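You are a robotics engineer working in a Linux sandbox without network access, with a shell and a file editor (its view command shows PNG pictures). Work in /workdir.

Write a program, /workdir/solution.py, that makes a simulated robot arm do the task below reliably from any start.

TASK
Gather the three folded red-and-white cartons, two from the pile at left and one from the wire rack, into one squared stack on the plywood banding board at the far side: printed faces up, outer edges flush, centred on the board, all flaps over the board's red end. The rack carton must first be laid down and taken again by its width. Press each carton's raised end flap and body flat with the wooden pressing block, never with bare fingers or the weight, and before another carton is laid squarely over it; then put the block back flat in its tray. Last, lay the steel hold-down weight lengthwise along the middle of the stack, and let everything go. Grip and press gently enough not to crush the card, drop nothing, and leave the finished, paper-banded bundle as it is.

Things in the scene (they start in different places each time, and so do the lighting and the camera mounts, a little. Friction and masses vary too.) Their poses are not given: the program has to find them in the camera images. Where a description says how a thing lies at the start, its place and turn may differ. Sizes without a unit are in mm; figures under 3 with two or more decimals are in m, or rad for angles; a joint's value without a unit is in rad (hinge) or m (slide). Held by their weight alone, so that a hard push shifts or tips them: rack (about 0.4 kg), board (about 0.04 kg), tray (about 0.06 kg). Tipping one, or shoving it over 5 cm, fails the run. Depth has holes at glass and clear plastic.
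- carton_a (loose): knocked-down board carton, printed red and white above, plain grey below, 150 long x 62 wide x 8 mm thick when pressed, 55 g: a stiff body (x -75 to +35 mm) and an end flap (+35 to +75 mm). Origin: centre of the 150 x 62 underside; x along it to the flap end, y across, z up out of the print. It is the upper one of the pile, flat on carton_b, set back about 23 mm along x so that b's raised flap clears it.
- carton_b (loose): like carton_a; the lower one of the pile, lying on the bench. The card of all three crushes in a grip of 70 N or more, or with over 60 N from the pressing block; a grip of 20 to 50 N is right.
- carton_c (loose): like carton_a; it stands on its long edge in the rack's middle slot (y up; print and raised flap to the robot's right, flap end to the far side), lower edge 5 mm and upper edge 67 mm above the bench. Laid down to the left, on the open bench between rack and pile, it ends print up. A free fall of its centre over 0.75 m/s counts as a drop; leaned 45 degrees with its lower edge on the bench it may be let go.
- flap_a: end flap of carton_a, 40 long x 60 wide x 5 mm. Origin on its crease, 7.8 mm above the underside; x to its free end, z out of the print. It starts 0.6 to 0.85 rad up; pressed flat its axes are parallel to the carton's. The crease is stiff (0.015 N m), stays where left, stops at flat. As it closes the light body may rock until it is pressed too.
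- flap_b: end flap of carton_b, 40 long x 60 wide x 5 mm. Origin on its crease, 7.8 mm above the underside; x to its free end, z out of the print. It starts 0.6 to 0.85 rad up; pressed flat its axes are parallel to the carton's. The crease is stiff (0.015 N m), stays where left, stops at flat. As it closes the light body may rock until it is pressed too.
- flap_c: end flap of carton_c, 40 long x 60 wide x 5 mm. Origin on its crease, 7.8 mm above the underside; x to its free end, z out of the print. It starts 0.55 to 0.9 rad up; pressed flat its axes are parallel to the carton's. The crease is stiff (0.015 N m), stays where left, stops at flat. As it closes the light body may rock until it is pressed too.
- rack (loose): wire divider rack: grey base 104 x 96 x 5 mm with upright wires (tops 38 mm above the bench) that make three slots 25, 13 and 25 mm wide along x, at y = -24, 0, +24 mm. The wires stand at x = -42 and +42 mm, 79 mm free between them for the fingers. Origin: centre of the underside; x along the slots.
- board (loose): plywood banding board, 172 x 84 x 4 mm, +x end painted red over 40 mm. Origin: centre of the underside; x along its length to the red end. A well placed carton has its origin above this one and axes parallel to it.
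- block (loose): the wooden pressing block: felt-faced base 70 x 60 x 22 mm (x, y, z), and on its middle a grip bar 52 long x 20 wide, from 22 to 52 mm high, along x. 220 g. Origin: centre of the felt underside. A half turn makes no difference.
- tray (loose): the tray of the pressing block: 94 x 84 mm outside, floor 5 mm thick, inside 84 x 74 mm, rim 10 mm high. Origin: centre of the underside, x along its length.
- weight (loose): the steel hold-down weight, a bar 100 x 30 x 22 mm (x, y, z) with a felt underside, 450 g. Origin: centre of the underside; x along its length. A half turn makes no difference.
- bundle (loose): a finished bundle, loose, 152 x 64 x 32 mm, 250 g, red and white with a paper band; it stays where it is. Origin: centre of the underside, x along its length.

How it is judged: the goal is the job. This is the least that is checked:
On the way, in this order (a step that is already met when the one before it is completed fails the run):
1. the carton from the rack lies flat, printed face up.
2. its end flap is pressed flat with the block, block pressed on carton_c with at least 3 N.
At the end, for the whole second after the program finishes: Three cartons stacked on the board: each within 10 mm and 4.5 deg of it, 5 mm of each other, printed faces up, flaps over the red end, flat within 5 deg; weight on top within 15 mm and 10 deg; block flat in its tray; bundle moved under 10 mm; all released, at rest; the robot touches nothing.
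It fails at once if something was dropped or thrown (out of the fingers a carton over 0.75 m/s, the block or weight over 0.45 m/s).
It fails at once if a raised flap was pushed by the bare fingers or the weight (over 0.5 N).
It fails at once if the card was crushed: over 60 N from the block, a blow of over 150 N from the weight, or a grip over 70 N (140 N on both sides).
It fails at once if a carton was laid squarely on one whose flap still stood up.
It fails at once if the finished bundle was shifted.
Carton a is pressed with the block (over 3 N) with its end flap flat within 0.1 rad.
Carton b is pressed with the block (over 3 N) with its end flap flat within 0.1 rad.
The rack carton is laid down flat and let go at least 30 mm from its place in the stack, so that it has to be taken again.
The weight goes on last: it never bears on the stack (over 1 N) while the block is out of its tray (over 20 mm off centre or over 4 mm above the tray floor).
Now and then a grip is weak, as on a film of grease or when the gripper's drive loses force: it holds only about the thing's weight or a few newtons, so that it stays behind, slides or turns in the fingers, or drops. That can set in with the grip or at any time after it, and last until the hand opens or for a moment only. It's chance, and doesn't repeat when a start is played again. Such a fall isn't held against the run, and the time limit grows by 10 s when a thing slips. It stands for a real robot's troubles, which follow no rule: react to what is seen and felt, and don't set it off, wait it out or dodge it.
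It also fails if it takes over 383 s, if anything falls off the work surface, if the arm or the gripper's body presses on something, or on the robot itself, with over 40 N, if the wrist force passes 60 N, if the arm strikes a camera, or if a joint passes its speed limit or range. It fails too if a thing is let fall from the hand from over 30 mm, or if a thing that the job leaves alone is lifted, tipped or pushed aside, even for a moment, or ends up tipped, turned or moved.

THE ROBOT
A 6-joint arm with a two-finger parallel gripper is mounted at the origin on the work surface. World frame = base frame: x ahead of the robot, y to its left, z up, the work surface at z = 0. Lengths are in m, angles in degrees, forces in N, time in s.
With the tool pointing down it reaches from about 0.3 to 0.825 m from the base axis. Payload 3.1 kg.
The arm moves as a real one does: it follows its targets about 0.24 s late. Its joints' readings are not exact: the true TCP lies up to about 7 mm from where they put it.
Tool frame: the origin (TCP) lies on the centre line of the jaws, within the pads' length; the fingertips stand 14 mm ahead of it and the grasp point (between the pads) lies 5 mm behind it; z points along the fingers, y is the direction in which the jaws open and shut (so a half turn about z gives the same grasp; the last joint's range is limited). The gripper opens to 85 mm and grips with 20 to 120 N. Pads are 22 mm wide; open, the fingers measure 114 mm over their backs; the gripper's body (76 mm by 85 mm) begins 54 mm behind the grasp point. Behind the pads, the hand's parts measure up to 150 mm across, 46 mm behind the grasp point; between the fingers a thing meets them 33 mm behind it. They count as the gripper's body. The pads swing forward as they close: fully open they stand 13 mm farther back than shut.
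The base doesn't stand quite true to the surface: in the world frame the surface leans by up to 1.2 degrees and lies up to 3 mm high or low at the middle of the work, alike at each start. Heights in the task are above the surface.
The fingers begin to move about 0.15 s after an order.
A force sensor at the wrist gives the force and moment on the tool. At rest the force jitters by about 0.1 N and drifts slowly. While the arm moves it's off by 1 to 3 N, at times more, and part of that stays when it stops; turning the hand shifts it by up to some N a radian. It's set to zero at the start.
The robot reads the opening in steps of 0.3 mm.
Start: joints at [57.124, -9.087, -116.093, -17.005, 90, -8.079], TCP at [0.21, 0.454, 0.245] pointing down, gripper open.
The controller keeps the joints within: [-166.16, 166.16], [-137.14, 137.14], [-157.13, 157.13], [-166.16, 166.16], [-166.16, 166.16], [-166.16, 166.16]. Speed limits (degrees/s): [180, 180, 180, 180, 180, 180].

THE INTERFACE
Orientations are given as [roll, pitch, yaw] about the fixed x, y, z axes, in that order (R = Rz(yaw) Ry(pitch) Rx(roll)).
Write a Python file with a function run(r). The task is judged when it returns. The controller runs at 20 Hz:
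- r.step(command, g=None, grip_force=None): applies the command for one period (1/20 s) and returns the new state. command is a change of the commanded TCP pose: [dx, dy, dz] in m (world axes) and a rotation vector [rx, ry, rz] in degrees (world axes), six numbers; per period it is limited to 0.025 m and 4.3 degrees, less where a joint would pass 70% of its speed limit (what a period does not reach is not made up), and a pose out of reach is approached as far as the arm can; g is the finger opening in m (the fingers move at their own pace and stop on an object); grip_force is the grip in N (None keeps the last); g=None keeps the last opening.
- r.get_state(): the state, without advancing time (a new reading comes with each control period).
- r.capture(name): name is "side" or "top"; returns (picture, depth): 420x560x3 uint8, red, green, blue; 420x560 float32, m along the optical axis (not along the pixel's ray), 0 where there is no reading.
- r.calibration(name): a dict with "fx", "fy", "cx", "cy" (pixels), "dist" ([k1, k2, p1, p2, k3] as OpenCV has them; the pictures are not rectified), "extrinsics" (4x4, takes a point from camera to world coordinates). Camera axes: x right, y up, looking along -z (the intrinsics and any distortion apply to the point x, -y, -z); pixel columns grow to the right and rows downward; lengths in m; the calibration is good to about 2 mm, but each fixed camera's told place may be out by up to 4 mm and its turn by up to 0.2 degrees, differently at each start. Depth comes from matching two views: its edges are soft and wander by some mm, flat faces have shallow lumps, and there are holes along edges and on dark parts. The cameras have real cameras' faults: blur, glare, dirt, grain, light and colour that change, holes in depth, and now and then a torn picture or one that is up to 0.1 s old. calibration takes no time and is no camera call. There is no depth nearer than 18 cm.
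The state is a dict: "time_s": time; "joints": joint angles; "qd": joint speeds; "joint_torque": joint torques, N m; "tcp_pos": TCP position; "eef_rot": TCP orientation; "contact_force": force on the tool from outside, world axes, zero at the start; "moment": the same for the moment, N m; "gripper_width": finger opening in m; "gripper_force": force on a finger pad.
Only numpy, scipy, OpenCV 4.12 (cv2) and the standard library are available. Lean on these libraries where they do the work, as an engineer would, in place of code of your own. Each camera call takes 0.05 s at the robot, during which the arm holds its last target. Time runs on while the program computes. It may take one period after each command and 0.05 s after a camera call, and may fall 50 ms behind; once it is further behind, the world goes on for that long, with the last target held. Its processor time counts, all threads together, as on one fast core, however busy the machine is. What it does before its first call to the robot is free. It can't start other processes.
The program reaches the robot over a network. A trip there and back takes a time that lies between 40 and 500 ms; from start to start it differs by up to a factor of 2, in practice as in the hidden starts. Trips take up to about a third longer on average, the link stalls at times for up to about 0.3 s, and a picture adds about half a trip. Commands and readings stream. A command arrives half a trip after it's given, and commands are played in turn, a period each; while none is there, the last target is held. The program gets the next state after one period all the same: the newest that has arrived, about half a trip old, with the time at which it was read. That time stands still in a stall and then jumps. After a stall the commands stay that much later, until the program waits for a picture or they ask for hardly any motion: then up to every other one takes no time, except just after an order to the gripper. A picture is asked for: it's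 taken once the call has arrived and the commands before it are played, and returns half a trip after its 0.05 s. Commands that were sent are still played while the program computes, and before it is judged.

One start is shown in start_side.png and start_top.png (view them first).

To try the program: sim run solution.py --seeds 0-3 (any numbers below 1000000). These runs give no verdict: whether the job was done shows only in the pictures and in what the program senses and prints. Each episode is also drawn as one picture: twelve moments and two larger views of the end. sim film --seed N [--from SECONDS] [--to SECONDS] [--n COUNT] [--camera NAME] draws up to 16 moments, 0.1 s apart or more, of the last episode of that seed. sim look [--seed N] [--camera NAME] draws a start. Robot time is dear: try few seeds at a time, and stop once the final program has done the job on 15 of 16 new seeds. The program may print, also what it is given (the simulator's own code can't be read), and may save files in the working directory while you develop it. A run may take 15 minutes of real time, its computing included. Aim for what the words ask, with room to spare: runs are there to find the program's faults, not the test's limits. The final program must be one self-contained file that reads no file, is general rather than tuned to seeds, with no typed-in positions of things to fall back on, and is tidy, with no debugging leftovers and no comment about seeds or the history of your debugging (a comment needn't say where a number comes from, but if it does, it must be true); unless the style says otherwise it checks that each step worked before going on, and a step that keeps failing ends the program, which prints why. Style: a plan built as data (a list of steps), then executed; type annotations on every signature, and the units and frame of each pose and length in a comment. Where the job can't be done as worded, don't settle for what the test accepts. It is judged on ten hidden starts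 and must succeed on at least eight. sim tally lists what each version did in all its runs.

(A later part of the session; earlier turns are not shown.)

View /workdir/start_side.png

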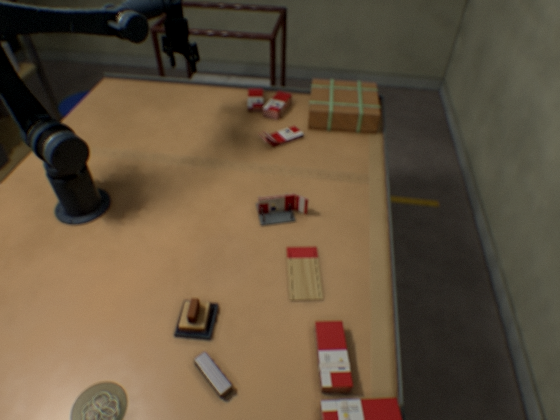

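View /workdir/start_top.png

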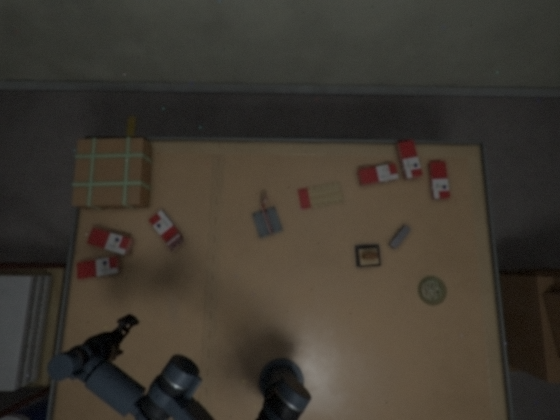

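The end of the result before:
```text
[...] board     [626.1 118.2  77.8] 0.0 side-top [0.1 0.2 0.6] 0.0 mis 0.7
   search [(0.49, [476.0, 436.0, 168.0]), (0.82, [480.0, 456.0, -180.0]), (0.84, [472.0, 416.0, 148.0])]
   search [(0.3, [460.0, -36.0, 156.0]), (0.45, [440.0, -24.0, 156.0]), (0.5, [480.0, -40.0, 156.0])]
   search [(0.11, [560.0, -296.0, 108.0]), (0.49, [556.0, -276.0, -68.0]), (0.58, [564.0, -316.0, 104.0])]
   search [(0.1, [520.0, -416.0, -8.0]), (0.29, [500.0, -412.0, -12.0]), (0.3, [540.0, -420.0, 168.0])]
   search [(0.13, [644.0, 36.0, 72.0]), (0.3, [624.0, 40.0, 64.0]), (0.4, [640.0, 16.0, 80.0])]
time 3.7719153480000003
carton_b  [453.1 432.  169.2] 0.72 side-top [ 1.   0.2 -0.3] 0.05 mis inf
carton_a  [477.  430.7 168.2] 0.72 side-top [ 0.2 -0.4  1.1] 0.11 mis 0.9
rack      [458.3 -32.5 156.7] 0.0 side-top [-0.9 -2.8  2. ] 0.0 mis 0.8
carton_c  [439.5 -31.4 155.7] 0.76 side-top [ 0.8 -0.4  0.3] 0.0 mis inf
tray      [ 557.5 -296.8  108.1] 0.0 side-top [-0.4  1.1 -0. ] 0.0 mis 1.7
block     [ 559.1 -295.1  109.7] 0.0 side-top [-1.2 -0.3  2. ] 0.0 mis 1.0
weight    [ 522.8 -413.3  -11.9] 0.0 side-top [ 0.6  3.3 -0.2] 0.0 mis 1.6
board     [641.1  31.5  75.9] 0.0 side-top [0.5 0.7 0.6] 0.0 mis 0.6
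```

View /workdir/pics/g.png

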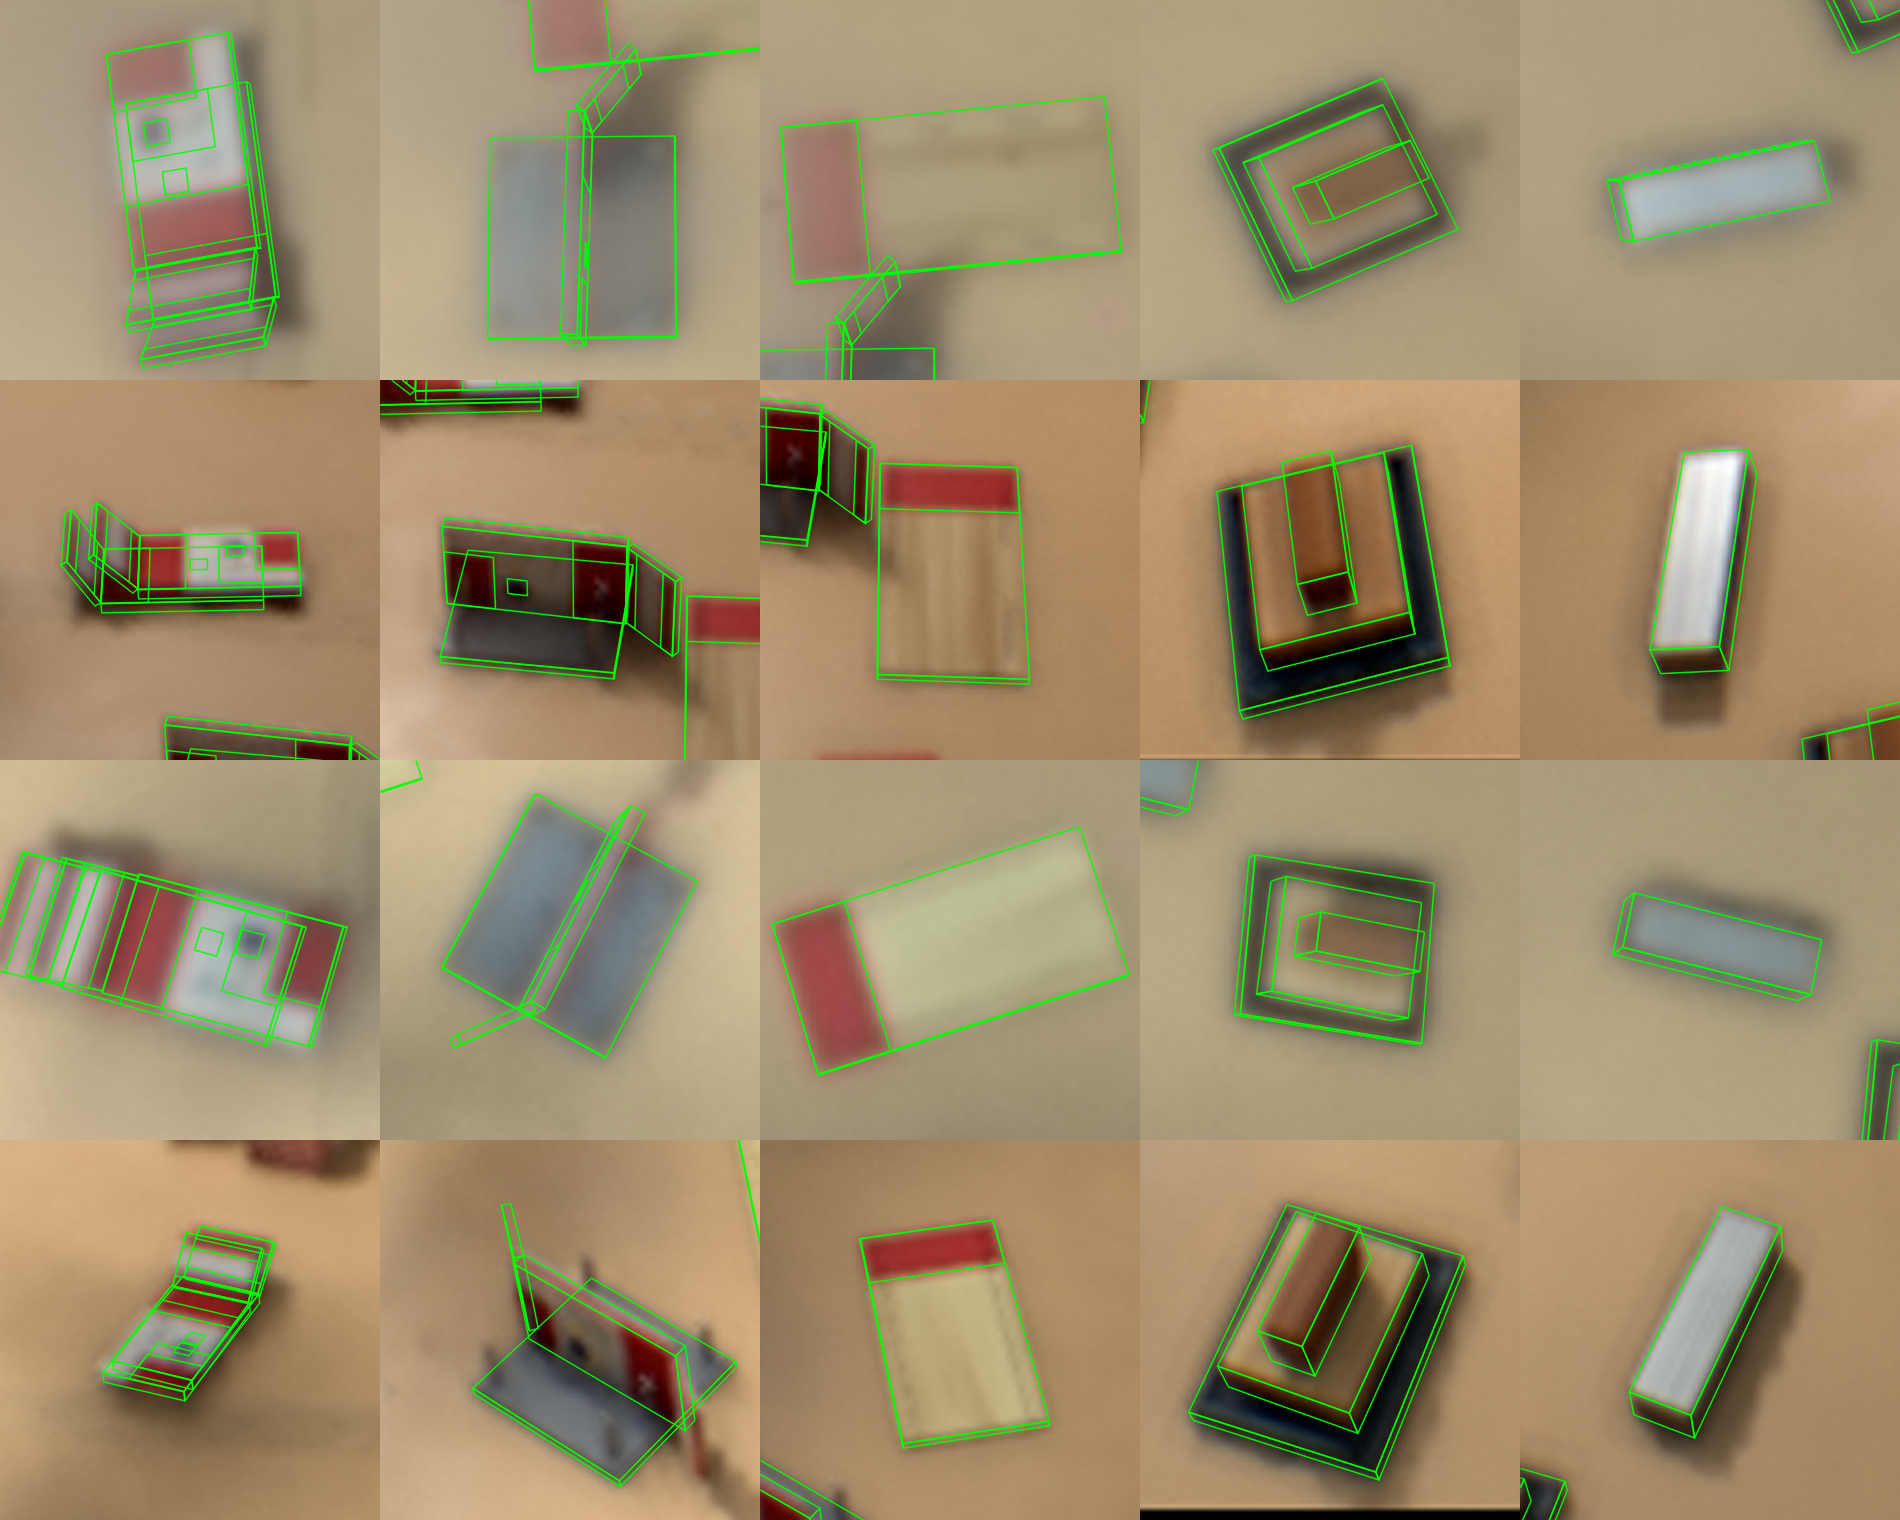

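```bash
cd /workdir; python3 - <<'E'
s=open('solution.py').read()
def rep(a,b):
    global s
    assert s.count(a)==1,(a,s.count(a)); s=s.replace(a,b)
rep('''    model, red = ndimage.gaussian_filter(sharp, 1.8).ravel(), red.ravel()
''','''    model, red = (ndimage.gaussian_filter(layer, 1.8).ravel() for layer in (sharp, red))
''')
rep('''def rack_at(pose: Array) -> list[Thing]:
''','''def rack_at(pose: Array) -> list[Thing]:
    pose = np.r_[pose[:YAW], wrap(pose[YAW], np.pi)]  # the flap end is on the far side
''')
rep('''and the share that shows the thing's top.''','''and the share that shows the thing.''')
rep('''        regions, height, clear, top = [], 0.0, 1.0, own.regions[0]
''','''        regions, height, clear, shown = [], 0.0, 1.0, own.opacity
''')
rep("top = top * clear","shown = shown * clear")
rep("self.height - height, 0), top","self.height - height, 0), shown")
rep("  # (k, n): the cover of each region of one colour; the first is the top face","  # (k, n), the cover of each region of one colour")
rep('''    """All faces of a thing; the first is the top of its first box."""\n''','')
rep("over the visible top of the thing, after","over what is visible of the thing, after")
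rep('''            _, height, top = window.compare(thing)
            used = (top > 0.7) & window.has_depth''','''            _, height, shown = window.compare(thing)
            used = (shown > 0.7) & window.has_depth''')
a=s.index('    def expect(self'); b=s.index('    def obstacles(')
s=s[:a]+'''    def expect(self, thing: Thing) -> None:
        """Note where a thing has been put."""
        self.things[thing.name] = thing
        self.lost.discard(thing.name)

    def locate(self, name: str) -> Thing:
        """The thing in the latest pictures: where it is expected, or else wherever it has got to."""
        if name not in self.fresh:
            ways = (self.find, self.confirm) if name in self.lost else (self.confirm, self.find)
            thing = ways[0](self.things[name]) or ways[1](self.things[name])
            if thing is None:
                raise Mishap(f"{name} is not to be seen lying right side up")
            self.expect(thing)
            self.fresh.add(name)
        return self.things[name]

    def confirm(self, guess: Thing, free: bool = False) -> Thing | None:
        """The guess fitted to the pictures, or None if they do not bear it out."""
        others = self.others(guess.name)
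        thing = refine(guess, others, self.cameras, free)
        tall = np.ptp([face.corners[:, 2] for face in faces_of(replace(thing, flap=0.0))])
        return thing if misfit(thing, others, self.cameras) < self.MAX_MISFIT + 0.06 * tall else None

    def find(self, thing: Thing) -> Thing | None:
        """Search the whole bench for a thing that lies right side up, perhaps leaning on others."""
        others = self.others(thing.name)
        ground = np.maximum(from_above(others, MAP_XY)[0], widened(self.clutter, CELL))
        for cost, pose in search(partial(alone_at, thing.name, thing.flap), self.height, self.redness, ground, 0.035):
            if cost > self.MAX_COST:
                break
            guess = replace(thing, pose=pose)
            under = footing(guess)
            lift = self.height[cells(under)] - from_above([guess], under)[0]
            local = lay_out(under - pose[:2], np.zeros((1, 2)), -pose[YAW])[0]
            slope_x, slope_y, z = least_squares(lambda v: (local @ v[:2] + v[2] - lift) / HEIGHT_NOISE,
                                                [0, 0, np.median(lift)], loss="cauchy").x
            leaning = pose + pose_of(z=z, roll=np.arctan(slope_y), pitch=-np.arctan(slope_x))
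            if found := self.confirm(replace(thing, pose=leaning), free=True):
                flat = pose_of(*found.pose[:2], support_under(found, others), yaw=found.pose[YAW])
                if found.tilt < 0.04 and abs(found.pose[Z] - flat[Z]) < 0.003:
                    return self.confirm(replace(found, pose=flat)) or found
                return found
        return None

'''+s[b:]
rep("MAX_MISFIT = 0.0035","MAX_MISFIT = 0.003")
rep('''        self.fresh: set[str] = set()  # located in the latest pictures
''','''        self.fresh: set[str] = set()  # located in the latest pictures
        self.lost: set[str] = set()  # gripped since, and not known to have been put down
''')
s+='''

# ---------------------------------------------------------------- the arm

START_JOINTS = np.radians([57.124, -9.087, -116.093, -17.005, 90, -8.079])
JOINT_AXES = np.array([[0, 0, 1], [0, 1, 0], [0, -1, 0], [0, 1, 0], [0, 0, 1], [0, -1, 0]], float)
LINKS = np.array([[0, 0.0704, 0.2342], [0, 0, 0.338], [0, 0, 0.3564], [0, 0, 0.2076],
                  [0, -0.2186, 0], [0, 0, 0]])  # m, from each joint to the next, in the frame it turns
FLANGE = np.array([[0, -1, 0], [0, 0, -1], [1, 0, 0]], float)  # tool axes in the last joint's frame
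HAND_TO_TOOL = matrix(pose_of(z=0.014, roll=np.pi))
WRIST_LIMIT = np.radians(156)  # of the last joint, with a margin
TRAVEL_Z = 0.095  # m, bench frame: the empty hand clears everything at this height
PARK = pose_of(0.25, 0.30, 0.15)  # out of both cameras' way
FAST, CARRY, SLOW = 0.25, 0.16, 0.07  # m/s, mean over a move
TURN_RATE = np.radians(48)  # rad/s, mean over a move
JAW_SPEED = 0.05  # m/s, near a thing


def kinematics(joints: Array) -> tuple[Array, Array]:
    """The tool's transform (world frame) and the Jacobian at the given joint angles."""
    turn, point, axes, pivots = np.eye(3), np.zeros(3), [], []
    for axis, link, angle in zip(JOINT_AXES, LINKS, joints):
        axes.append(turn @ axis)
        pivots.append(point)
        turn = turn @ cv2.Rodrigues(axis * angle)[0]
        point = point + turn @ link
    tool = np.eye(4)
    tool[:3, :3], tool[:3, 3] = turn @ FLANGE, point
    return tool, np.hstack([np.cross(axes, point - np.array(pivots)), axes]).T


def twist(start: Array, end: Array) -> Array:
    """Shift (m) and rotation vector (rad), in world axes, from one transform to another."""
    return np.r_[end[:3, 3] - start[:3, 3], Rotation.from_matrix(end[:3, :3] @ start[:3, :3].T).as_rotvec()]


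def base_angle(pose: Array) -> float:
    return float(np.arctan2(pose[Y], pose[X]) - np.arcsin(LINKS[0, 1] / np.linalg.norm(pose[:2])))


def wrist_angle(pose: Array) -> float:
    """About where the last joint stands with the hand at the pose."""
    return wrap(base_angle(pose) - pose[YAW])


def with_wrist(pose: Array, angle: float) -> Array:
    return np.r_[pose[:YAW], base_angle(pose) - angle]


def half_turned(pose: Array) -> Array:
    """The same grasp with the fingers swapped."""
    return pose * [1, 1, 1, -1, -1, 1] + pose_of(yaw=np.pi)


def tip_setback(opening: float) -> float:
    """How far (m) the fingertips stand behind their shut position at an opening (m)."""
    link, inset = 0.055, 0.0067  # m
    return float(np.sqrt(link ** 2 - inset ** 2) - np.sqrt(link ** 2 - (opening / 2 - inset) ** 2))


class Arm:
    """Moves the hand through poses in the bench frame."""

    def __init__(self, robot: Any) -> None:
        self.robot = robot
        self.state = robot.get_state()
        # The start's joint angles are known, so the first reading gives the encoders' errors.
        self.encoder_error = np.radians(self.state["joints"]) - START_JOINTS
        self.joints = START_JOINTS.copy()
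        self.sent = kinematics(START_JOINTS)[0]  # the controller's target, world frame
        self.bench = np.eye(4)  # from the bench frame to the world frame
        self.pose = self.pose_at(START_JOINTS)
        self.opening, self.grip = 0.085, 30.0  # m, N
        self.held: tuple[str, float] | None = None  # name, and width (m) between the pads

    def pose_at(self, joints: Array) -> Array:
        hand = np.linalg.inv(self.bench) @ kinematics(joints)[0] @ np.linalg.inv(HAND_TO_TOOL)
        return np.r_[hand[:3, 3], Rotation.from_matrix(hand[:3, :3]).as_euler("xyz")]

    def set_bench(self, frame: Array) -> None:
        self.bench = frame
        self.pose = self.pose_at(self.joints)

    @property
    def measured(self) -> Array:
        return self.pose_at(np.radians(self.state["joints"]) - self.encoder_error)

    @property
    def lift_force(self) -> float:
        return float(self.state["contact_force"][2])

    @property
    def stiffness(self) -> float:
        """N per m by which the target lies below a hard contact."""
        return 3900 / float(self.pose[:2] @ self.pose[:2])

    def tick(self, pose: Array) -> None:
        """One control period towards the pose."""
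        goal = self.bench @ matrix(pose) @ HAND_TO_TOOL
        for _ in range(2):
            tool, jacobian = kinematics(self.joints)
            self.joints = self.joints + np.linalg.solve(jacobian, twist(tool, goal))
        target = kinematics(self.joints + self.encoder_error)[0]
        change = twist(self.sent, target)
        self.state = self.robot.step(np.r_[change[:3], np.degrees(change[3:])].tolist(), self.opening, self.grip)
        self.pose, self.sent = pose, target
        if self.held and self.state["gripper_width"] < 0.85 * self.held[1] - 0.002:
            raise Mishap(f"{self.held[0]} slipped out of the fingers")

    def wait(self, seconds: float) -> None:
        for _ in range(round(seconds / PERIOD)):
            self.tick(self.pose)

    def wait_for(self, condition: Callable[[], bool], seconds: float) -> None:
        for _ in range(round(seconds / PERIOD)):
            self.tick(self.pose)
            if condition():
                return

    def settle(self) -> None:
        self.wait_for(lambda: np.linalg.norm(self.measured[:3] - self.pose[:3]) < 0.0008, 2.0)

    def follow(self, path: Callable[[float], Array], seconds: float) -> None:
        """Run along path(0 to 1), starting and stopping softly."""
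        count = int(np.ceil(seconds / PERIOD))
        for i in range(1, count + 1):
            self.tick(path((1 - np.cos(np.pi * i / count)) / 2))

    def move(self, goal: Array, speed: float) -> None:
        """Swing round the base to the goal, the last joint staying within its range."""
        start, goal = (with_wrist(pose, wrist_angle(pose)) for pose in (self.pose, goal))
        line = arc(start[:2], goal[:2], np.linspace(0, 1, 9))
        pace = 8 * np.linalg.norm(np.diff(line, axis=0), axis=1).max()
        length = np.hypot(pace, goal[Z] - start[Z])
        turn = max(np.linalg.norm(goal[3:] - start[3:]), 0.7 * abs(wrist_angle(goal) - wrist_angle(start)))
        self.follow(lambda s: np.r_[arc(start[:2], goal[:2], np.array([s]))[0], (start + s * (goal - start))[2:]],
                    max(length / speed, turn / TURN_RATE, 2.2 * np.sqrt(length), 0.2))

    def rise(self, z: float, speed: float) -> None:
        if z > self.pose[Z]:
            self.move(at_height(self.pose, z), speed)

    def travel(self, goal: Array, opening: float) -> None:
        """Take the empty hand over everything and down to the goal."""
        self.rise(TRAVEL_Z, FAST)
        self.opening = opening
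        self.move(at_height(goal, max(TRAVEL_Z, goal[Z] + 0.04)), FAST)
        self.move(goal, CARRY / 2)

    def park(self) -> None:
        self.rise(TRAVEL_Z, FAST)
        self.move(with_wrist(PARK, np.clip(wrist_angle(self.pose), -0.8, 0.8)), FAST)

    def feel(self, expected: float, lowest: float, force: float) -> float | None:
        """Lower the hand until it bears on something, then hold about force (N) on it.

        expected and lowest are heights of the hand (m, bench frame). Returns the height of the contact,
        or None if there was none. Readings come late, so the target is kept only a little below the
        latest one: that bounds the force, however slow the link is."""
        self.settle()
        self.wait(0.1)
        unloaded = self.lift_force
        for _ in range(round(30 / PERIOD)):
            z = self.measured[Z]
            if self.lift_force - unloaded > 3.0:
                break
            if z < lowest:
                return None
            fast, gentle = (0.0003 + newtons / self.stiffness for newtons in (28, 12))
            floor = max(z - fast, min(z, expected) - gentle)
            self.tick(at_height(self.pose, float(np.clip(floor, self.pose[Z] - 0.008 * PERIOD, self.pose[Z]))))
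        else:
            return None
        self.tick(at_height(self.pose, z - 0.0002 - force / self.stiffness))
        self.unloaded = unloaded
        return z

    def press(self, expected: float, lowest: float) -> float:
        """Press down with PRESS_FORCE; heights as for feel. Returns the height of the contact."""
        contact = self.feel(expected, lowest, PRESS_FORCE)
        for _ in range(5 if contact is not None else 0):
            self.wait(0.9)
            missing = PRESS_FORCE - (self.lift_force - self.unloaded)
            if missing < 0.4 * PRESS_FORCE:
                return self.measured[Z]
            self.tick(at_height(self.pose, self.pose[Z] - missing / self.stiffness))
        raise Mishap("the block met no resistance")

    def ramp_jaws(self, start: float, end: float) -> None:
        for self.opening in np.linspace(start, end, 2 + int(abs(end - start) / JAW_SPEED / PERIOD))[1:]:
            self.tick(self.pose)

    def close_on(self, name: str, width: float, force: float) -> None:
        """Grip a thing of the given width (m) with force (N)."""
        self.grip = force
        self.ramp_jaws(self.opening, max(width - 0.006, 0.0))
        self.opening = 0.0
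        self.wait_for(lambda: self.state["gripper_force"] > 0.6 * force, 1.5)
        self.wait(0.15)
        if abs(self.state["gripper_width"] - width) > 0.004:
            raise Mishap(f"the fingers shut to {1000 * self.state['gripper_width']:.0f} mm on {name}")
        self.held = name, width

    def release(self, opening: float) -> None:
        self.held = None
        self.ramp_jaws(min(self.state["gripper_width"], opening), opening)
        self.wait_for(lambda: self.state["gripper_width"] > opening - 0.004, 2.0)

    def recover(self) -> None:
        """After a mishap: set down whatever is still between the fingers and open them."""
        self.held = None
        self.wait(0.8)
        width = self.state["gripper_width"]
        if self.opening < 0.001 and width > 0.002:
            if self.pose[Z] > 0.03 and self.lift_force < 5:
                self.feel(0.0, 0.005, 2.0)
            self.release(min(width + 0.02, 0.085))


# ---------------------------------------------------------------- the job

@dataclass(frozen=True)
class Grasp:
    """How a thing is taken from above; lengths in m, in its own frame."""
    width: float
    opening: float  # on the way in and out
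    force: float  # N
    tips: float  # height of the fingertips
    places: tuple[float, ...]  # x of the pads, best first
    slide: float  # how far it could sink in the fingers and still be held
    radius: float  # room that it and the fingers need while it is carried


CARTON_GRASP = Grasp(CARTON_WIDTH, 0.081, 35, 0.0018, (-0.008, -0.022, 0.006, -0.036), 0.005, 0.092)
GRASPS = {"carton_a": CARTON_GRASP, "carton_b": CARTON_GRASP, "carton_c": CARTON_GRASP,
          "block": Grasp(0.020, 0.046, 50, 0.025, (0.0,), 0.018, 0.060),
          "weight": Grasp(0.030, 0.056, 70, 0.004, (0.0, 0.012, -0.012), 0.015, 0.065)}
STACK = ("carton_a", "carton_b", "carton_c")  # bottom to top
BOARD_THICK = 0.004  # m
PRESS_FORCE = 12.0  # N
BODY_PRESS_X, FLAP_PRESS_X = -0.025, 0.044  # m, the block's centre in the carton's frame
LEAN = np.radians(50)  # of the rack carton from upright, when it is let go
EDGE_GRASP = (-0.010, 0.013, CARTON_THICK / 2)  # m, the fingertips in the rack carton's frame


class Job:
    """The actions of the plan and the checks on them."""

    def __init__(self, robot: Any) -> None:
        self.arm, self.scene = Arm(robot), Scene(robot)
        self.plane = self.scene.survey()  # m, world frame
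        self.bias = np.zeros(2)  # m, bench frame: where the hand has to go minus where the cameras say
        self.bias_variance = 0.003 ** 2 * np.eye(2)  # m^2
        self.bench_felt = False
        self.pressed: set[str] = set()
        self.placings = dict.fromkeys(STACK, 0)
        self.calibrate()

    def calibrate(self) -> None:
        self.arm.set_bench(plane_frame(self.plane) @ matrix(pose_of(*self.bias)))

    def look(self) -> None:
        self.arm.park()
        self.scene.look()

    # -- finding room

    def free_spot(self, near: Array, needs: Array, yaws: Sequence[float], *ignored: str) -> Array:
        """The pose on the bench closest to near (m, bench frame) that has room around it.

        needs holds rows of x, y (m, in that pose's frame) and the greatest height (m) allowed there.
        yaws are counted from the direction away from the base, best first."""
        heights = widened(self.scene.obstacles(*ignored), 0.008)
        spots = lattice(np.arange(0.36, 0.70, 0.01), np.arange(-0.3, 0.5, 0.01))
        spots = spots[np.abs(np.linalg.norm(spots, axis=1) - 0.56) < 0.16]
        options = sorted((np.linalg.norm(spot - near) + 0.03 * rank, *spot, np.arctan2(spot[1], spot[0]) + yaw)
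                         for spot in spots for rank, yaw in enumerate(yaws))
        for _, x, y, yaw in options:
            if np.all(heights[cells(lay_out(needs[:, :2], np.array([[x, y]]), yaw))] <= needs[:, 2]):
                return pose_of(x, y, yaw=yaw)
        raise Failure("there is no free room on the bench")

    def route(self, goal: Array, radius: float, name: str) -> tuple[list[Array], float]:
        """Stops (xy, m, bench frame) on the way to the goal that keep a carried thing over bare bench
        where they can, and the height (m) of the tallest thing that it passes over."""
        heights = widened(self.scene.obstacles(name), radius)
        start, end, share = self.arm.pose[:2], goal[:2], np.linspace(0, 1, 25)
        vias = lattice(np.arange(0.24, 0.76, 0.03), np.arange(-0.54, 0.56, 0.03))
        vias = np.vstack([start, vias[np.abs(np.linalg.norm(vias, axis=1) - 0.55) < 0.21]])
        lines = np.concatenate([arc(start, vias, share), arc(vias, end, share)], axis=1)
        below = heights[cells(lines)]
        cost = (np.linalg.norm(np.diff(lines, axis=1), axis=2) * (1 + 80 * below[:, 1:])).sum(1)
        cost[0] -= 0.12
        best = int(cost.argmin())
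        return [vias[best]] * (best > 0), float(below[best].max())

    # -- taking and putting

    def easiest(self, *poses: Array) -> Callable[[Array], Array]:
        """Whether to take all the hand poses as they are or half-turned, whichever suits the wrist."""
        def effort(turn: Callable[[Array], Array]) -> float:
            angles = np.array([wrist_angle(pose) for pose in (self.arm.pose, *map(turn, poses))])
            return float(np.abs(np.diff(angles)).sum() + 100 * max(np.abs(angles).max() - WRIST_LIMIT, 0)
                         + 100 * (np.abs(angles[1:]).max() > WRIST_LIMIT))
        return min((np.copy, half_turned), key=effort)

    def grasp_point(self, thing: Thing) -> Array:
        """Where (m, the thing's own frame) the hand can take it without the fingers meeting anything else."""
        grasp, heights = GRASPS[thing.name], self.scene.obstacles(thing.name)
        across = np.linspace(grasp.width / 2 + 0.002, grasp.opening / 2 + 0.012, 6)
        options = []
        for rank, x in enumerate(grasp.places):
            tips = lattice(x + np.linspace(-0.012, 0.012, 5), np.r_[across, -across])
            tips = apply(matrix(thing.pose), np.c_[tips, np.full(len(tips), grasp.tips)])
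            extra = max((heights[cells(tips)] + 0.0015 - tips[:, 2]).max(), 0.0)
            options.append((extra + 0.0003 * rank, x, extra))
        _, x, extra = min(options)
        if extra > grasp.slide - 0.001:
            raise Failure(f"the fingers have no room to take {thing.name}")
        return np.array([x, 0, grasp.tips + extra - tip_setback(grasp.width)])

    def take(self, name: str, hand: Array) -> None:
        grasp = GRASPS[name]
        self.arm.travel(hand, grasp.opening)
        self.arm.settle()
        self.scene.lost.add(name)
        self.arm.close_on(name, grasp.width, grasp.force)

    def carry(self, name: str, hand: Array, above: float) -> None:
        """Bring the held thing to the hand pose, low over whatever is on the way.

        above is the height (m) of the hand over the thing's underside."""
        stops, tallest = self.route(hand, GRASPS[name].radius, name)
        z = max(tallest + 0.014 + above, self.arm.pose[Z] + 0.008, hand[Z])
        self.arm.rise(z, SLOW)
        start = self.arm.pose
        for stop in stops:
            first, second = np.linalg.norm(stop - start[:2]), np.linalg.norm(stop - hand[:2])
            wrist = np.average([wrist_angle(start), wrist_angle(hand)], weights=[second, first])
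            self.arm.move(with_wrist(pose_of(*stop, z), wrist), CARRY)
        self.arm.move(at_height(hand, z), CARRY)
        self.arm.move(hand, SLOW)

    def put(self, thing: Thing, hand: Array, above: float) -> None:
        """Set the held thing down so that it lies as given; hand and above as for carry."""
        grasp = GRASPS[thing.name]
        self.carry(thing.name, hand + pose_of(z=grasp.slide), above)
        if self.arm.feel(hand[Z], hand[Z] - 0.004, 2.0) is None:
            print(f"felt nothing under {thing.name}")
        self.arm.release(grasp.opening)
        self.scene.expect(thing)

    def transfer(self, name: str, goal: Array) -> None:
        thing = self.scene.locate(name)
        point = self.grasp_point(thing)
        start, end = shifted(thing.pose, *point), shifted(goal, *point)
        turn = self.easiest(start, end)
        self.take(name, turn(start))
        self.put(replace(thing, pose=goal), turn(end), point[2])

    def turned_alike(self, name: str, goal: Array) -> Array:
        """The goal of a thing to which a half turn makes no difference, turned as the thing lies."""
        yaw = self.scene.locate(name).pose[YAW]
        return np.r_[goal[:YAW], yaw + wrap(goal[YAW] - yaw, np.pi)]

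    # -- actions

    def feel_bench(self) -> None:
        """Touch the bench by the pile and by the board, since the cameras' heights are some mm out."""
        room = lattice(np.linspace(-0.04, 0.04, 11), np.linspace(-0.07, 0.07, 17))
        room = np.c_[room, np.where(np.abs(room[:, 1]) < 0.04, 0.001, 0.04)]
        seen, rows, heights = self.plane.copy(), [], []
        for name, doubt in (("carton_a", 0.007), ("board", 0.003)):
            spot = self.free_spot(self.scene.things[name].pose[:2], room, [0.0])
            self.arm.travel(at_height(spot, doubt), 0.0)
            z = self.arm.feel(-doubt, -0.010, -2.0)
            if z is None:
                raise Mishap("felt no bench where the cameras show it")
            point = apply(self.arm.bench, np.r_[spot[:2], z])
            rows.append([*point[:2], 1])
            heights.append(point[2])
            self.arm.rise(0.02, SLOW)
            trust = 0.15 * np.eye(2, 3)  # m, the weight of the cameras' slopes against the touches
            self.plane = np.linalg.lstsq(np.vstack([rows, trust]), np.r_[heights, trust @ seen], rcond=None)[0]
            self.calibrate()
        self.bench_felt = True

    def lay_down(self) -> None:
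        """Lay the rack carton on the open bench, to the left, print up."""
        carton = self.scene.locate("carton_c")
        room = lattice(np.arange(-0.096, 0.097, 0.008), np.arange(-0.072, 0.25, 0.008))
        room = np.c_[room, np.interp(room[:, 1], [0.09, 0.10, 0.17, 0.24], [0.001, 0.005, 0.005, 0.07])]
        room = room[(room[:, 1] < 0.07) | (np.abs(room[:, 0]) < 0.07)]
        between = np.average([self.scene.things[name].pose[:2] for name in ("rack", "carton_a")], 0, [0.6, 0.4])
        spot = self.free_spot(between, room, np.radians([-10, -30, 10, -50]), "carton_c")
        if carton.tilt < np.pi / 4:
            self.transfer("carton_c", spot)
            return
        upright = pose_of(roll=-np.pi / 2)
        self.arm.travel(shifted(carton.pose, *EDGE_GRASP) + upright, 0.040)
        self.arm.settle()
        self.scene.lost.add("carton_c")
        self.arm.close_on("carton_c", CARTON_THICK, CARTON_GRASP.force)
        edge = shifted(spot, y=-CARTON_WIDTH / 2) + pose_of(roll=np.pi / 2 - LEAN)
        hand = shifted(shifted(edge, y=CARTON_WIDTH / 2), *EDGE_GRASP) + upright
        self.arm.rise(self.arm.pose[Z] + RACK_TOP + 0.012, SLOW)
        # Leaned as soon as it is clear of the wires, it would land print up even if it fell.
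        tallest = widened(self.scene.obstacles("carton_c"), 0.18)[cells(arc(self.arm.pose[:2], hand[:2], np.linspace(0, 1, 20)))].max()
        z = max(self.arm.pose[Z], hand[Z] + tallest)
        self.arm.move(at_height(self.arm.pose, z) - pose_of(roll=LEAN), CARRY)
        self.arm.move(at_height(hand, z), CARRY)
        self.arm.move(hand + pose_of(z=0.008), SLOW)
        self.arm.feel(hand[Z], hand[Z] - 0.003, 0.0)
        self.arm.release(0.024)
        self.scene.things["carton_c"] = replace(carton, pose=spot)
        self.arm.move(self.arm.pose + pose_of(*0.04 * heading(spot[YAW] + np.pi / 2)), 0.03)
        self.arm.rise(TRAVEL_Z, CARRY)

    def place_in_stack(self, name: str) -> Array:
        """The pose (bench frame) in which the named carton belongs."""
        level = STACK.index(name)
        board = self.scene.things["board"].pose if level else self.scene.locate("board").pose
        xy = np.mean([self.scene.things[lower].pose[:2] for lower in STACK[:level] or ("board",)], axis=0)
        return pose_of(*xy, BOARD_THICK + level * CARTON_THICK, yaw=board[YAW])

    def stack(self, name: str) -> None:
        """Put a carton in its place, and learn from where it ends up how the cameras and the arm differ."""
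        source, goal = self.scene.locate(name).pose, self.place_in_stack(name)
        self.transfer(name, goal)
        self.placings[name] += 1
        self.look()
        error = self.scene.locate(name).pose[:2] - goal[:2]
        if np.linalg.norm(error) < 0.012:
            # The jaws centre the carton across; along it, the error made in taking it is carried over.
            effect = np.outer(heading(goal[YAW]), heading(source[YAW])) - np.eye(2)
            gain = self.bias_variance @ effect.T @ np.linalg.inv(
                effect @ self.bias_variance @ effect.T + 0.0012 ** 2 * np.eye(2))
            self.bias = self.bias + gain @ error
            self.bias_variance = (np.eye(2) - gain @ effect) @ self.bias_variance
            self.calibrate()

    def press_cartons(self) -> None:
        """With the block, press every carton that still needs it; then put the block back."""
        cartons = [self.scene.locate(name) for name in STACK if not self.is_pressed(name)]
        block, home = self.scene.locate("block"), self.place_in_tray()
        point = self.grasp_point(block)
        hand = shifted(block.pose, *point)
        self.take("block", self.easiest(hand)(hand))
        for carton in cartons:
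            self.press_carton(carton, point[2])
        hand = shifted(home, *point)
        self.put(replace(block, pose=home), self.easiest(hand)(hand), point[2])

    def press_carton(self, carton: Thing, above: float) -> None:
        """Press the body, then flap and body together; above is the hand's height (m) over the felt."""
        body, flap = (shifted(carton.pose, x=x, z=CARTON_THICK + above) for x in (BODY_PRESS_X, FLAP_PRESS_X))
        turn = self.easiest(body, flap)
        self.carry("block", turn(body) + pose_of(z=GRASPS["block"].slide), above)
        flap[Z] += self.arm.press(body[Z], body[Z] - 0.008) - body[Z]

        def on_tip(angle: float) -> Array:
            """The block follows the arc of the flap's tip, so that it does not drag the carton."""
            return turn(shifted(flap, x=FLAP_LENGTH * (np.cos(angle) - 1), z=FLAP_LENGTH * np.sin(angle)))

        first, last = max(carton.flap, 0.0) + 0.1, 0.07
        self.arm.rise(on_tip(first)[Z] + 0.008, SLOW)
        self.arm.move(on_tip(first) + pose_of(z=0.008), CARRY)
        self.arm.move(on_tip(first), SLOW)
        self.arm.follow(lambda s: on_tip(first + s * (last - first)), 1.6)
        self.arm.press(flap[Z], flap[Z] - 0.008)
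        self.pressed.add(carton.name)
        self.scene.expect(replace(carton, flap=0.0))

    def place_in_tray(self) -> Array:
        return self.turned_alike("block", shifted(self.scene.locate("tray").pose, z=TRAY_FLOOR))

    def place_on_stack(self) -> Array:
        return self.turned_alike("weight", shifted(self.scene.things[STACK[-1]].pose, z=CARTON_THICK))

    def return_block(self) -> None:
        self.transfer("block", self.place_in_tray())

    def lay_weight(self) -> None:
        self.transfer("weight", self.place_on_stack())

    # -- checks

    def lies_at(self, name: str, goal: Array, distance: float, degrees: float) -> bool:
        """Whether the thing lies flat within distance (m) and degrees of the goal."""
        thing = self.scene.locate(name)
        return bool(np.linalg.norm(thing.pose[:2] - goal[:2]) < distance and abs(thing.pose[Z] - goal[Z]) < 0.003
                    and abs(wrap(thing.pose[YAW] - goal[YAW])) < np.radians(degrees) and thing.tilt < 0.04)

    def is_bench_felt(self) -> bool:
        return self.bench_felt

    def is_laid_down(self) -> bool:
        carton = self.scene.locate("carton_c")
        return carton.tilt < 0.04 and carton.pose[Z] < 0.002

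    def is_stacked(self, name: str) -> bool:
        """Squared in its place; a little more is allowed once it has been corrected twice."""
        self.scene.locate(name)
        distance, degrees = (0.002, 1.5) if self.placings[name] < 3 else (0.0035, 2.5)
        return self.lies_at(name, self.place_in_stack(name), distance + 0.001 * (name == STACK[0]), degrees)

    def is_pressed(self, name: str) -> bool:
        return self.scene.locate(name).flap < FLAP_FLAT and name in self.pressed

    def are_pressed(self) -> bool:
        self.scene.locate("block")
        return all(map(self.is_pressed, STACK))

    def is_block_home(self) -> bool:
        return self.lies_at("block", self.place_in_tray(), 0.008, 8)

    def is_weighted(self) -> bool:
        return self.lies_at("weight", self.place_on_stack(), 0.006, 4)

    def is_finished(self) -> bool:
        top = STACK[-1]
        return self.lies_at(top, self.place_in_stack(top), 0.005, 3) and self.is_weighted() and self.is_block_home()


# ---------------------------------------------------------------- the plan

@dataclass(frozen=True)
class Step:
    """act is repeated, with a fresh look after each try, until done holds."""
    title: str
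    act: Callable[[Job], None]
    done: Callable[[Job], bool]
    tries: int = 5


def stacking(title: str, name: str) -> Step:
    return Step(title, partial(Job.stack, name=name), partial(Job.is_stacked, name=name))


PLAN = [
    Step("feel the height of the bench", Job.feel_bench, Job.is_bench_felt, tries=2),
    Step("lay the rack carton down", Job.lay_down, Job.is_laid_down),
    stacking("put the pile's upper carton on the board", "carton_a"),
    Step("press the three cartons flat", Job.press_cartons, Job.are_pressed),
    Step("put the block back in its tray", Job.return_block, Job.is_block_home),
    stacking("square the bottom carton after pressing", "carton_a"),
    stacking("stack the pile's lower carton", "carton_b"),
    stacking("stack the rack carton", "carton_c"),
    Step("lay the weight on the stack", Job.lay_weight, Job.is_weighted),
    Step("check the finished work", Job.look, Job.is_finished, tries=1),
]


def execute(job: Job, step: Step) -> None:
    reason = "it did not come out right"
    for tries_left in range(step.tries, -1, -1):
        try:
            if job.scene.stale:
                job.look()
            if step.done(job):
                print(f"{job.arm.state['time_s']:5.0f} s  done: {step.title}")
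                return
            if tries_left:
                step.act(job)
        except Mishap as mishap:
            reason = str(mishap)
            print(f"{job.arm.state['time_s']:5.0f} s  mishap: {reason}")
            job.arm.recover()
            job.scene.stale = True
    raise Failure(f"could not {step.title}: {reason}")


def run(r: Any) -> None:
    try:
        job = Job(r)
        for step in PLAN:
            execute(job, step)
    except Failure as failure:
        print(f"stopped: {failure}")
'''
rep('''        self.lost: set[str] = set()  # gripped since, and not known to have been put down
''','''        self.lost: set[str] = set()  # gripped, and not known to have been put down
        self.stale = False  # something has been touched since the latest pictures
''')
rep('''        self.fresh = set()

''','''        self.fresh, self.stale = set(), False

    def disturb(self, name: str) -> None:
        """Note that a thing is about to be gripped."""
        self.lost.add(name)
        self.stale = True

''')
s=s.replace('self.scene.lost.add(','self.scene.disturb(')
rep('''        self.held: tuple''','''        self.unloaded = 0.0  # N, the upward force read just before the latest contact
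        self.held: tuple''')
rep('''        unloaded = self.lift_force
''','''        self.unloaded = self.lift_force
''')
rep("self.lift_force - unloaded > 3.0","self.lift_force - self.unloaded > 3.0")
rep("        self.unloaded = unloaded\n","")
rep("PRESS_FORCE = 12.0  # N\n","")
rep("JAW_SPEED = 0.05  # m/s, near a thing\n","JAW_SPEED = 0.05  # m/s, near a thing\nPRESS_FORCE = 12.0  # N\n")
open('solution.py','w').write(s)
E
cat > mk.py <<'E'
# builds dbg.py = solution.py + instrumentation
s=open('solution.py').read()
s+='''
import pickle as _pk
_U=np.array([1e3]*3+[57.3]*3); _G={'log':[],'looks':[],'fr':[]}
np.set_printoptions(suppress=True,linewidth=200,precision=1)
def _t(): return _G['log'][-1][1]['time_s'] if _G['log'] else 0
_tick=Arm.tick
def _tk(self,pose):
    try: _tick(self,pose)
    finally: _G['log'].append((pose.copy(),self.state,self.opening,self.held))
Arm.tick=_tk
_feel=Arm.feel
def _f(self,e,l,f):
    t=_t(); z=_feel(self,e,l,f); _G.setdefault('feels',[]).append((len(_G['log']),self.unloaded))
    print(f"  {_t():.0f} feel {_t()-t:.1f}s dz={None if z is None else round(1e3*(z-e),1)} {self.held and self.held[0]}"); return z
Arm.feel=_f
_loc=Scene.locate
def _l(self,name):
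    if name in self.fresh: return _loc(self,name)
    old=self.things[name]; t=_loc(self,name); d=t.pose-old.pose; d[5]=wrap(d[5])
    _G['looks'].append((len(_G['fr']),name,[(k.name,k.pose,k.flap) for k in self.things.values()],[c.frame for c in self.cameras]))
    print(f"  {_t():.0f} {name} {t.pose*_U} d={(d*_U)[[0,1,5]]} flap {t.flap:.2f} mis {1e3*misfit(t,self.others(name),self.cameras):.1f}"); return t
Scene.locate=_l
_cal=Job.calibrate
def _c(self): _cal(self); print('  bias',self.bias*1e3,'plane',self.plane*1e3)
Job.calibrate=_c
class _R:
    def __init__(s,r): s.r=r
    def __getattr__(s,n): return getattr(s.r,n)
    def capture(s,n):
        f=s.r.capture(n); _G['fr'].append((n,f)); return f
_run=run
def run(r):
    _G['cal']={n:r.calibration(n) for n in('top','side')}
    try: _run(_R(r))
    finally:
        L=_G['log']
        print('peakF',[round(max(np.linalg.norm(l[1]['contact_force']) for l in L[i-1:i+30])) for i,_ in _G.get('feels',[])],'grip',round(max([l[1]['gripper_force'] for l in L if l[3] and 'carton' in l[3][0]]+[0])))
        fn=f"d/run_{_G['cal']['top']['extrinsics'][0,3]*1e5:.0f}.pkl"; print(fn); _pk.dump(_G,open(fn,'wb'))
'''
open('dbg.py','w').write(s)
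E
OMP_NUM_THREADS=1 OPENBLAS_NUM_THREADS=1 python3 off.py | grep -E "carton_c|time"; python3 mk.py; time sim run dbg.py --seeds 1
```

```text
time 5.480372399
carton_c  [589.3  78.1  -1.4] 0.66 side-top [ 1.7  0.2 -0.6] 0.02 mis 1.4
time 5.182287459
carton_c  [ 514.3 -138.6  -30.2] 0.57 side-top [-0.2  0.3 -0.4] -0.02 mis 1.5
time 4.991943158
carton_c  [463.7  -4.6 -24.9] 0.75 side-top [ 1.7 -0.4 -1.4] -0.12 mis 4.4
time 5.5948775850000025
carton_c  [ 477.3 -115.3  -10.8] 0.62 side-top [ 0.1 -0.2 -1.7] -0.12 mis 1.6
time 4.983931990000002
carton_c  [471.2  21.4 -24. ] 0.64 side-top [1.7 1.8 1. ] 0.08 mis 2.2
time 5.333289125999997
carton_c  [473.7 -38.2 -25.8] 0.75 side-top [ 2.1 -1.7 -1.2] -0.05 mis 6.5
seed 1: stopped at 291.36 s: the program stopped with an error, or used up its computing time (291.36 s, 7.38 s of it while the program computed)
  peaks (forces smoothed over 0.04 s; joint_speed as a share of its limit): {'wrist_N': 36.56, 'joint_speed': 0.43}
  printed:
    Traceback (most recent call last):
      File "/workdir/dbg.py", line 1223, in run
        fn=f"d/run_{_G['cal']['top']['extrinsics'][0,3]*1e5:.0f}.pkl"; print(fn); _pk.dump(_G,open(fn,'wb'))
                                                                                  ~~~~~~~~^^^^^^^^^^^^^^^^^^
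    OSError: [Errno 27] File too large
      bias [0. 0.] plane [-14.5  -8.6   8.9]
      13 feel 2.7s dz=9.4 None
      bias [0. 0.] plane [-14.5  -8.6  11.3]
      20 feel 2.0s dz=3.9 None
      bias [0. 0.] plane [-13.4  -9.7  11.5]
       20 s  done: feel the height of the bench
      35 feel 5.4s dz=-0.3 carton_c
      39 carton_c [421.9  66.3   0.    0.    0.   -0.4] d=[ 1.9 -3.7  0.2] flap 0.53 mis 0.9
       39 s  done: lay the rack carton down
      39 carton_a [444.1 364.1   8.    0.    0.   74.8] d=[ 0.  -0.   0.1] flap 0.78 mis 0.8
      39 board [589.9  36.9   0.    0.    0.  106.6] d=[-0.  -0.1 -0.1] flap 0.00 mis 0.6
      52 feel 2.5s dz=0.9 carton_a
      56 carton_a [586.5  38.4   4.    0.    0.  106.3] d=[-3.3  1.6 -0.4] flap 0.78 mis 0.9
      bias [2.9 0. ] plane [-13.4  -9.7  11.5]
      56 board [590.9  35.9   0.    0.    0.  107. ] d=[ 1.  -1.   0.4] flap 0.00 mis 1.1
      67 feel 2.6s dz=0.6 carton_a
      70 carton_a [591.4  35.5   4.    0.    0.  106.9] d=[ 0.5 -0.3 -0.1] flap 0.77 mis 0.7
      bias [ 2.8 -0.1] plane [-13.4  -9.7  11.5]
      70 board [590.5  36.3   0.    0.    0.  107.4] d=[-0.4  0.4  0.3] flap 0.00 mis 0.7
       70 s  done: put the pile's upper carton on the board
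      70 block [ 490.1 -465.1    5.     0.     0.    77.6] d=[-0.  0. -0.] flap 0.00 mis 2.0
      70 carton_b [448.6 388.4   0.    0.    0.   75.8] d=[2.  0.8 2.1] flap 0.67 mis 0.7
      70 carton_c [421.8  66.3   0.    0.    0.   -0.4] d=[-0.1 -0.  -0.1] flap 0.52 mis 0.8
      70 tray [ 491.  -467.8    0.     0.     0.    79.7] d=[ 0.2 -0.2  0. ] flap 0.00 mis 1.5
      90 feel 5.3s dz=2.9 block
      96 feel 1.8s dz=0.3 block
      105 feel 5.6s dz=2.5 block
      111 feel 2.1s dz=-0.0 block
      123 feel 8.3s dz=3.1 block
      130 feel 2.7s dz=-0.3 block
      141 feel 4.6s dz=2.8 block
      147 block [ 492.  -463.2    5.     0.     0.    79.5] d=[ 1.   4.6 -0.2] flap 0.00 mis 1.8
      147 carton_a [589.9  35.3   4.    0.    0.  106.9] d=[-1.5 -0.2  0.1] flap 0.09 mis 1.1
      147 carton_b [448.7 387.8   0.    0.    0.   75.3] d=[ 0.2 -0.6 -0.5] flap 0.03 mis 0.6
      147 carton_c [422.5  66.3   0.    0.    0.   -0.2] d=[0.7 0.  0.2] flap -0.01 mis 0.7
      147 tray [ 490.8 -467.9    0.     0.     0.    79.9] d=[-0.2 -0.2  0.2] flap 0.00 mis 1.6
      167 feel 6.2s dz=0.2 block
      172 feel 1.6s dz=-0.0 block
      183 feel 5.3s dz=0.3 block
      189 block [ 490.4 -468.8    5.     0.     0.    79.6] d=[-0.3 -0.8 -0.2] flap 0.00 mis 2.0
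      189 carton_a [589.4  35.2   4.    0.    0.  107.1] d=[-0.5 -0.2  0.2] flap 0.09 mis 0.7
      189 carton_b [448.7 387.8   0.    0.    0.   75.3] d=[-0. -0. -0.] flap 0.04 mis 0.5
      189 carton_c [422.5  66.3   0.    0.    0.   -0.2] d=[-0.  0.  0.] flap -0.02 mis 0.6
      189 tray [ 491.  -468.2    0.     0.     0.    79.6] d=[ 0.3 -0.2 -0.2] flap 0.00 mis 1.3
      210 feel 6.2s dz=0.2 block
      215 feel 1.8s dz=-0.0 block
      226 feel 5.2s dz=0.3 block
      232 block [ 490.7 -469.     5.     0.     0.    79.4] d=[-0.3 -0.9 -0.2] flap 0.00 mis 2.0
      232 carton_a [589.1  35.1   4.    0.    0.  107.3] d=[-0.2 -0.   0.2] flap 0.08 mis 0.9
      232 carton_b [448.8 387.8   0.    0.    0.   75.3] d=[ 0.  0. -0.] flap 0.03 mis 0.5
      232 carton_c [422.5  66.4   0.    0.    0.   -0.2] d=[0.  0.1 0. ] flap -0.02 mis 0.5
      232 s  done: press the three cartons flat
      232 tray [ 491.  -468.2    0.     0.     0.    79.7] d=[-0.  -0.   0.1] flap 0.00 mis 1.4
      232 s  done: put the block back in its tray
      232 board [588.1  35.7   0.    0.    0.  107.7] d=[-2.3 -0.6  0.3] flap 0.00 mis 0.6
      232 s  done: square the bottom carton after pressing
      246 feel 2.9s dz=1.0 carton_b
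      250 carton_b [588.9  36.6  12.    0.    0.  107.4] d=[-0.2  1.5 -0.3] flap 0.05 mis 1.0
      bias [ 3.2 -1. ] plane [-13.4  -9.7  11.5]
      250 s  done: stack the pile's lower carton
      250 carton_c [422.5  66.4   0.    0.    0.   -0.2] d=[-0.  0. -0.] flap -0.02 mis 0.5
      263 feel 2.8s dz=0.4 carton_c
      267 carton_c [589.9  36.9  20.    0.    0.  107.5] d=[ 0.9  1.  -0.2] flap 0.04 mis 1.1
      bias [ 3.1 -1.8] plane [-13.4  -9.7  11.5]
      267 s  done: stack the rack carton
      267 weight [ 591.3 -347.6    0.     0.     0.  -105.8] d=[-0. -0. -0.] flap 0.00 mis 0.8
      285 feel 5.1s dz=0.5 weight
      289 weight [591.3  34.4  28.    0.    0.  -72.2] d=[ 1.4 -2.5  0.3] flap 0.00 mis 1.4
      289 s  done: lay the weight on the stack
      289 carton_c [589.4  35.8  20.    0.    0.  107.7] d=[-0.6 -1.   0.2] flap 0.03 mis 1.4
      289 tray [ 491.  -468.2    0.     0.     0.    79.7] d=[ 0. -0.  0.] flap 0.00 mis 1.2
      289 block [ 490.8 -469.1    5.     0.     0.    79.3] d=[ 0.1 -0.1 -0.1] flap 0.00 mis 1.4
      289 s  done: check the finished work
    peakF [37, 34, 9, 12, 9, 9, 7, 10, 6, 11, 10, 12, 10, 10, 10, 10, 9, 10, 11, 7, 8] grip 38
    d/run_41194.pkl
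seed 1 drawn, picture: /workdir/pics/film_10_1.png
1 run

real	6m35.980s
user	0m0.047s
sys	0m0.013s
```

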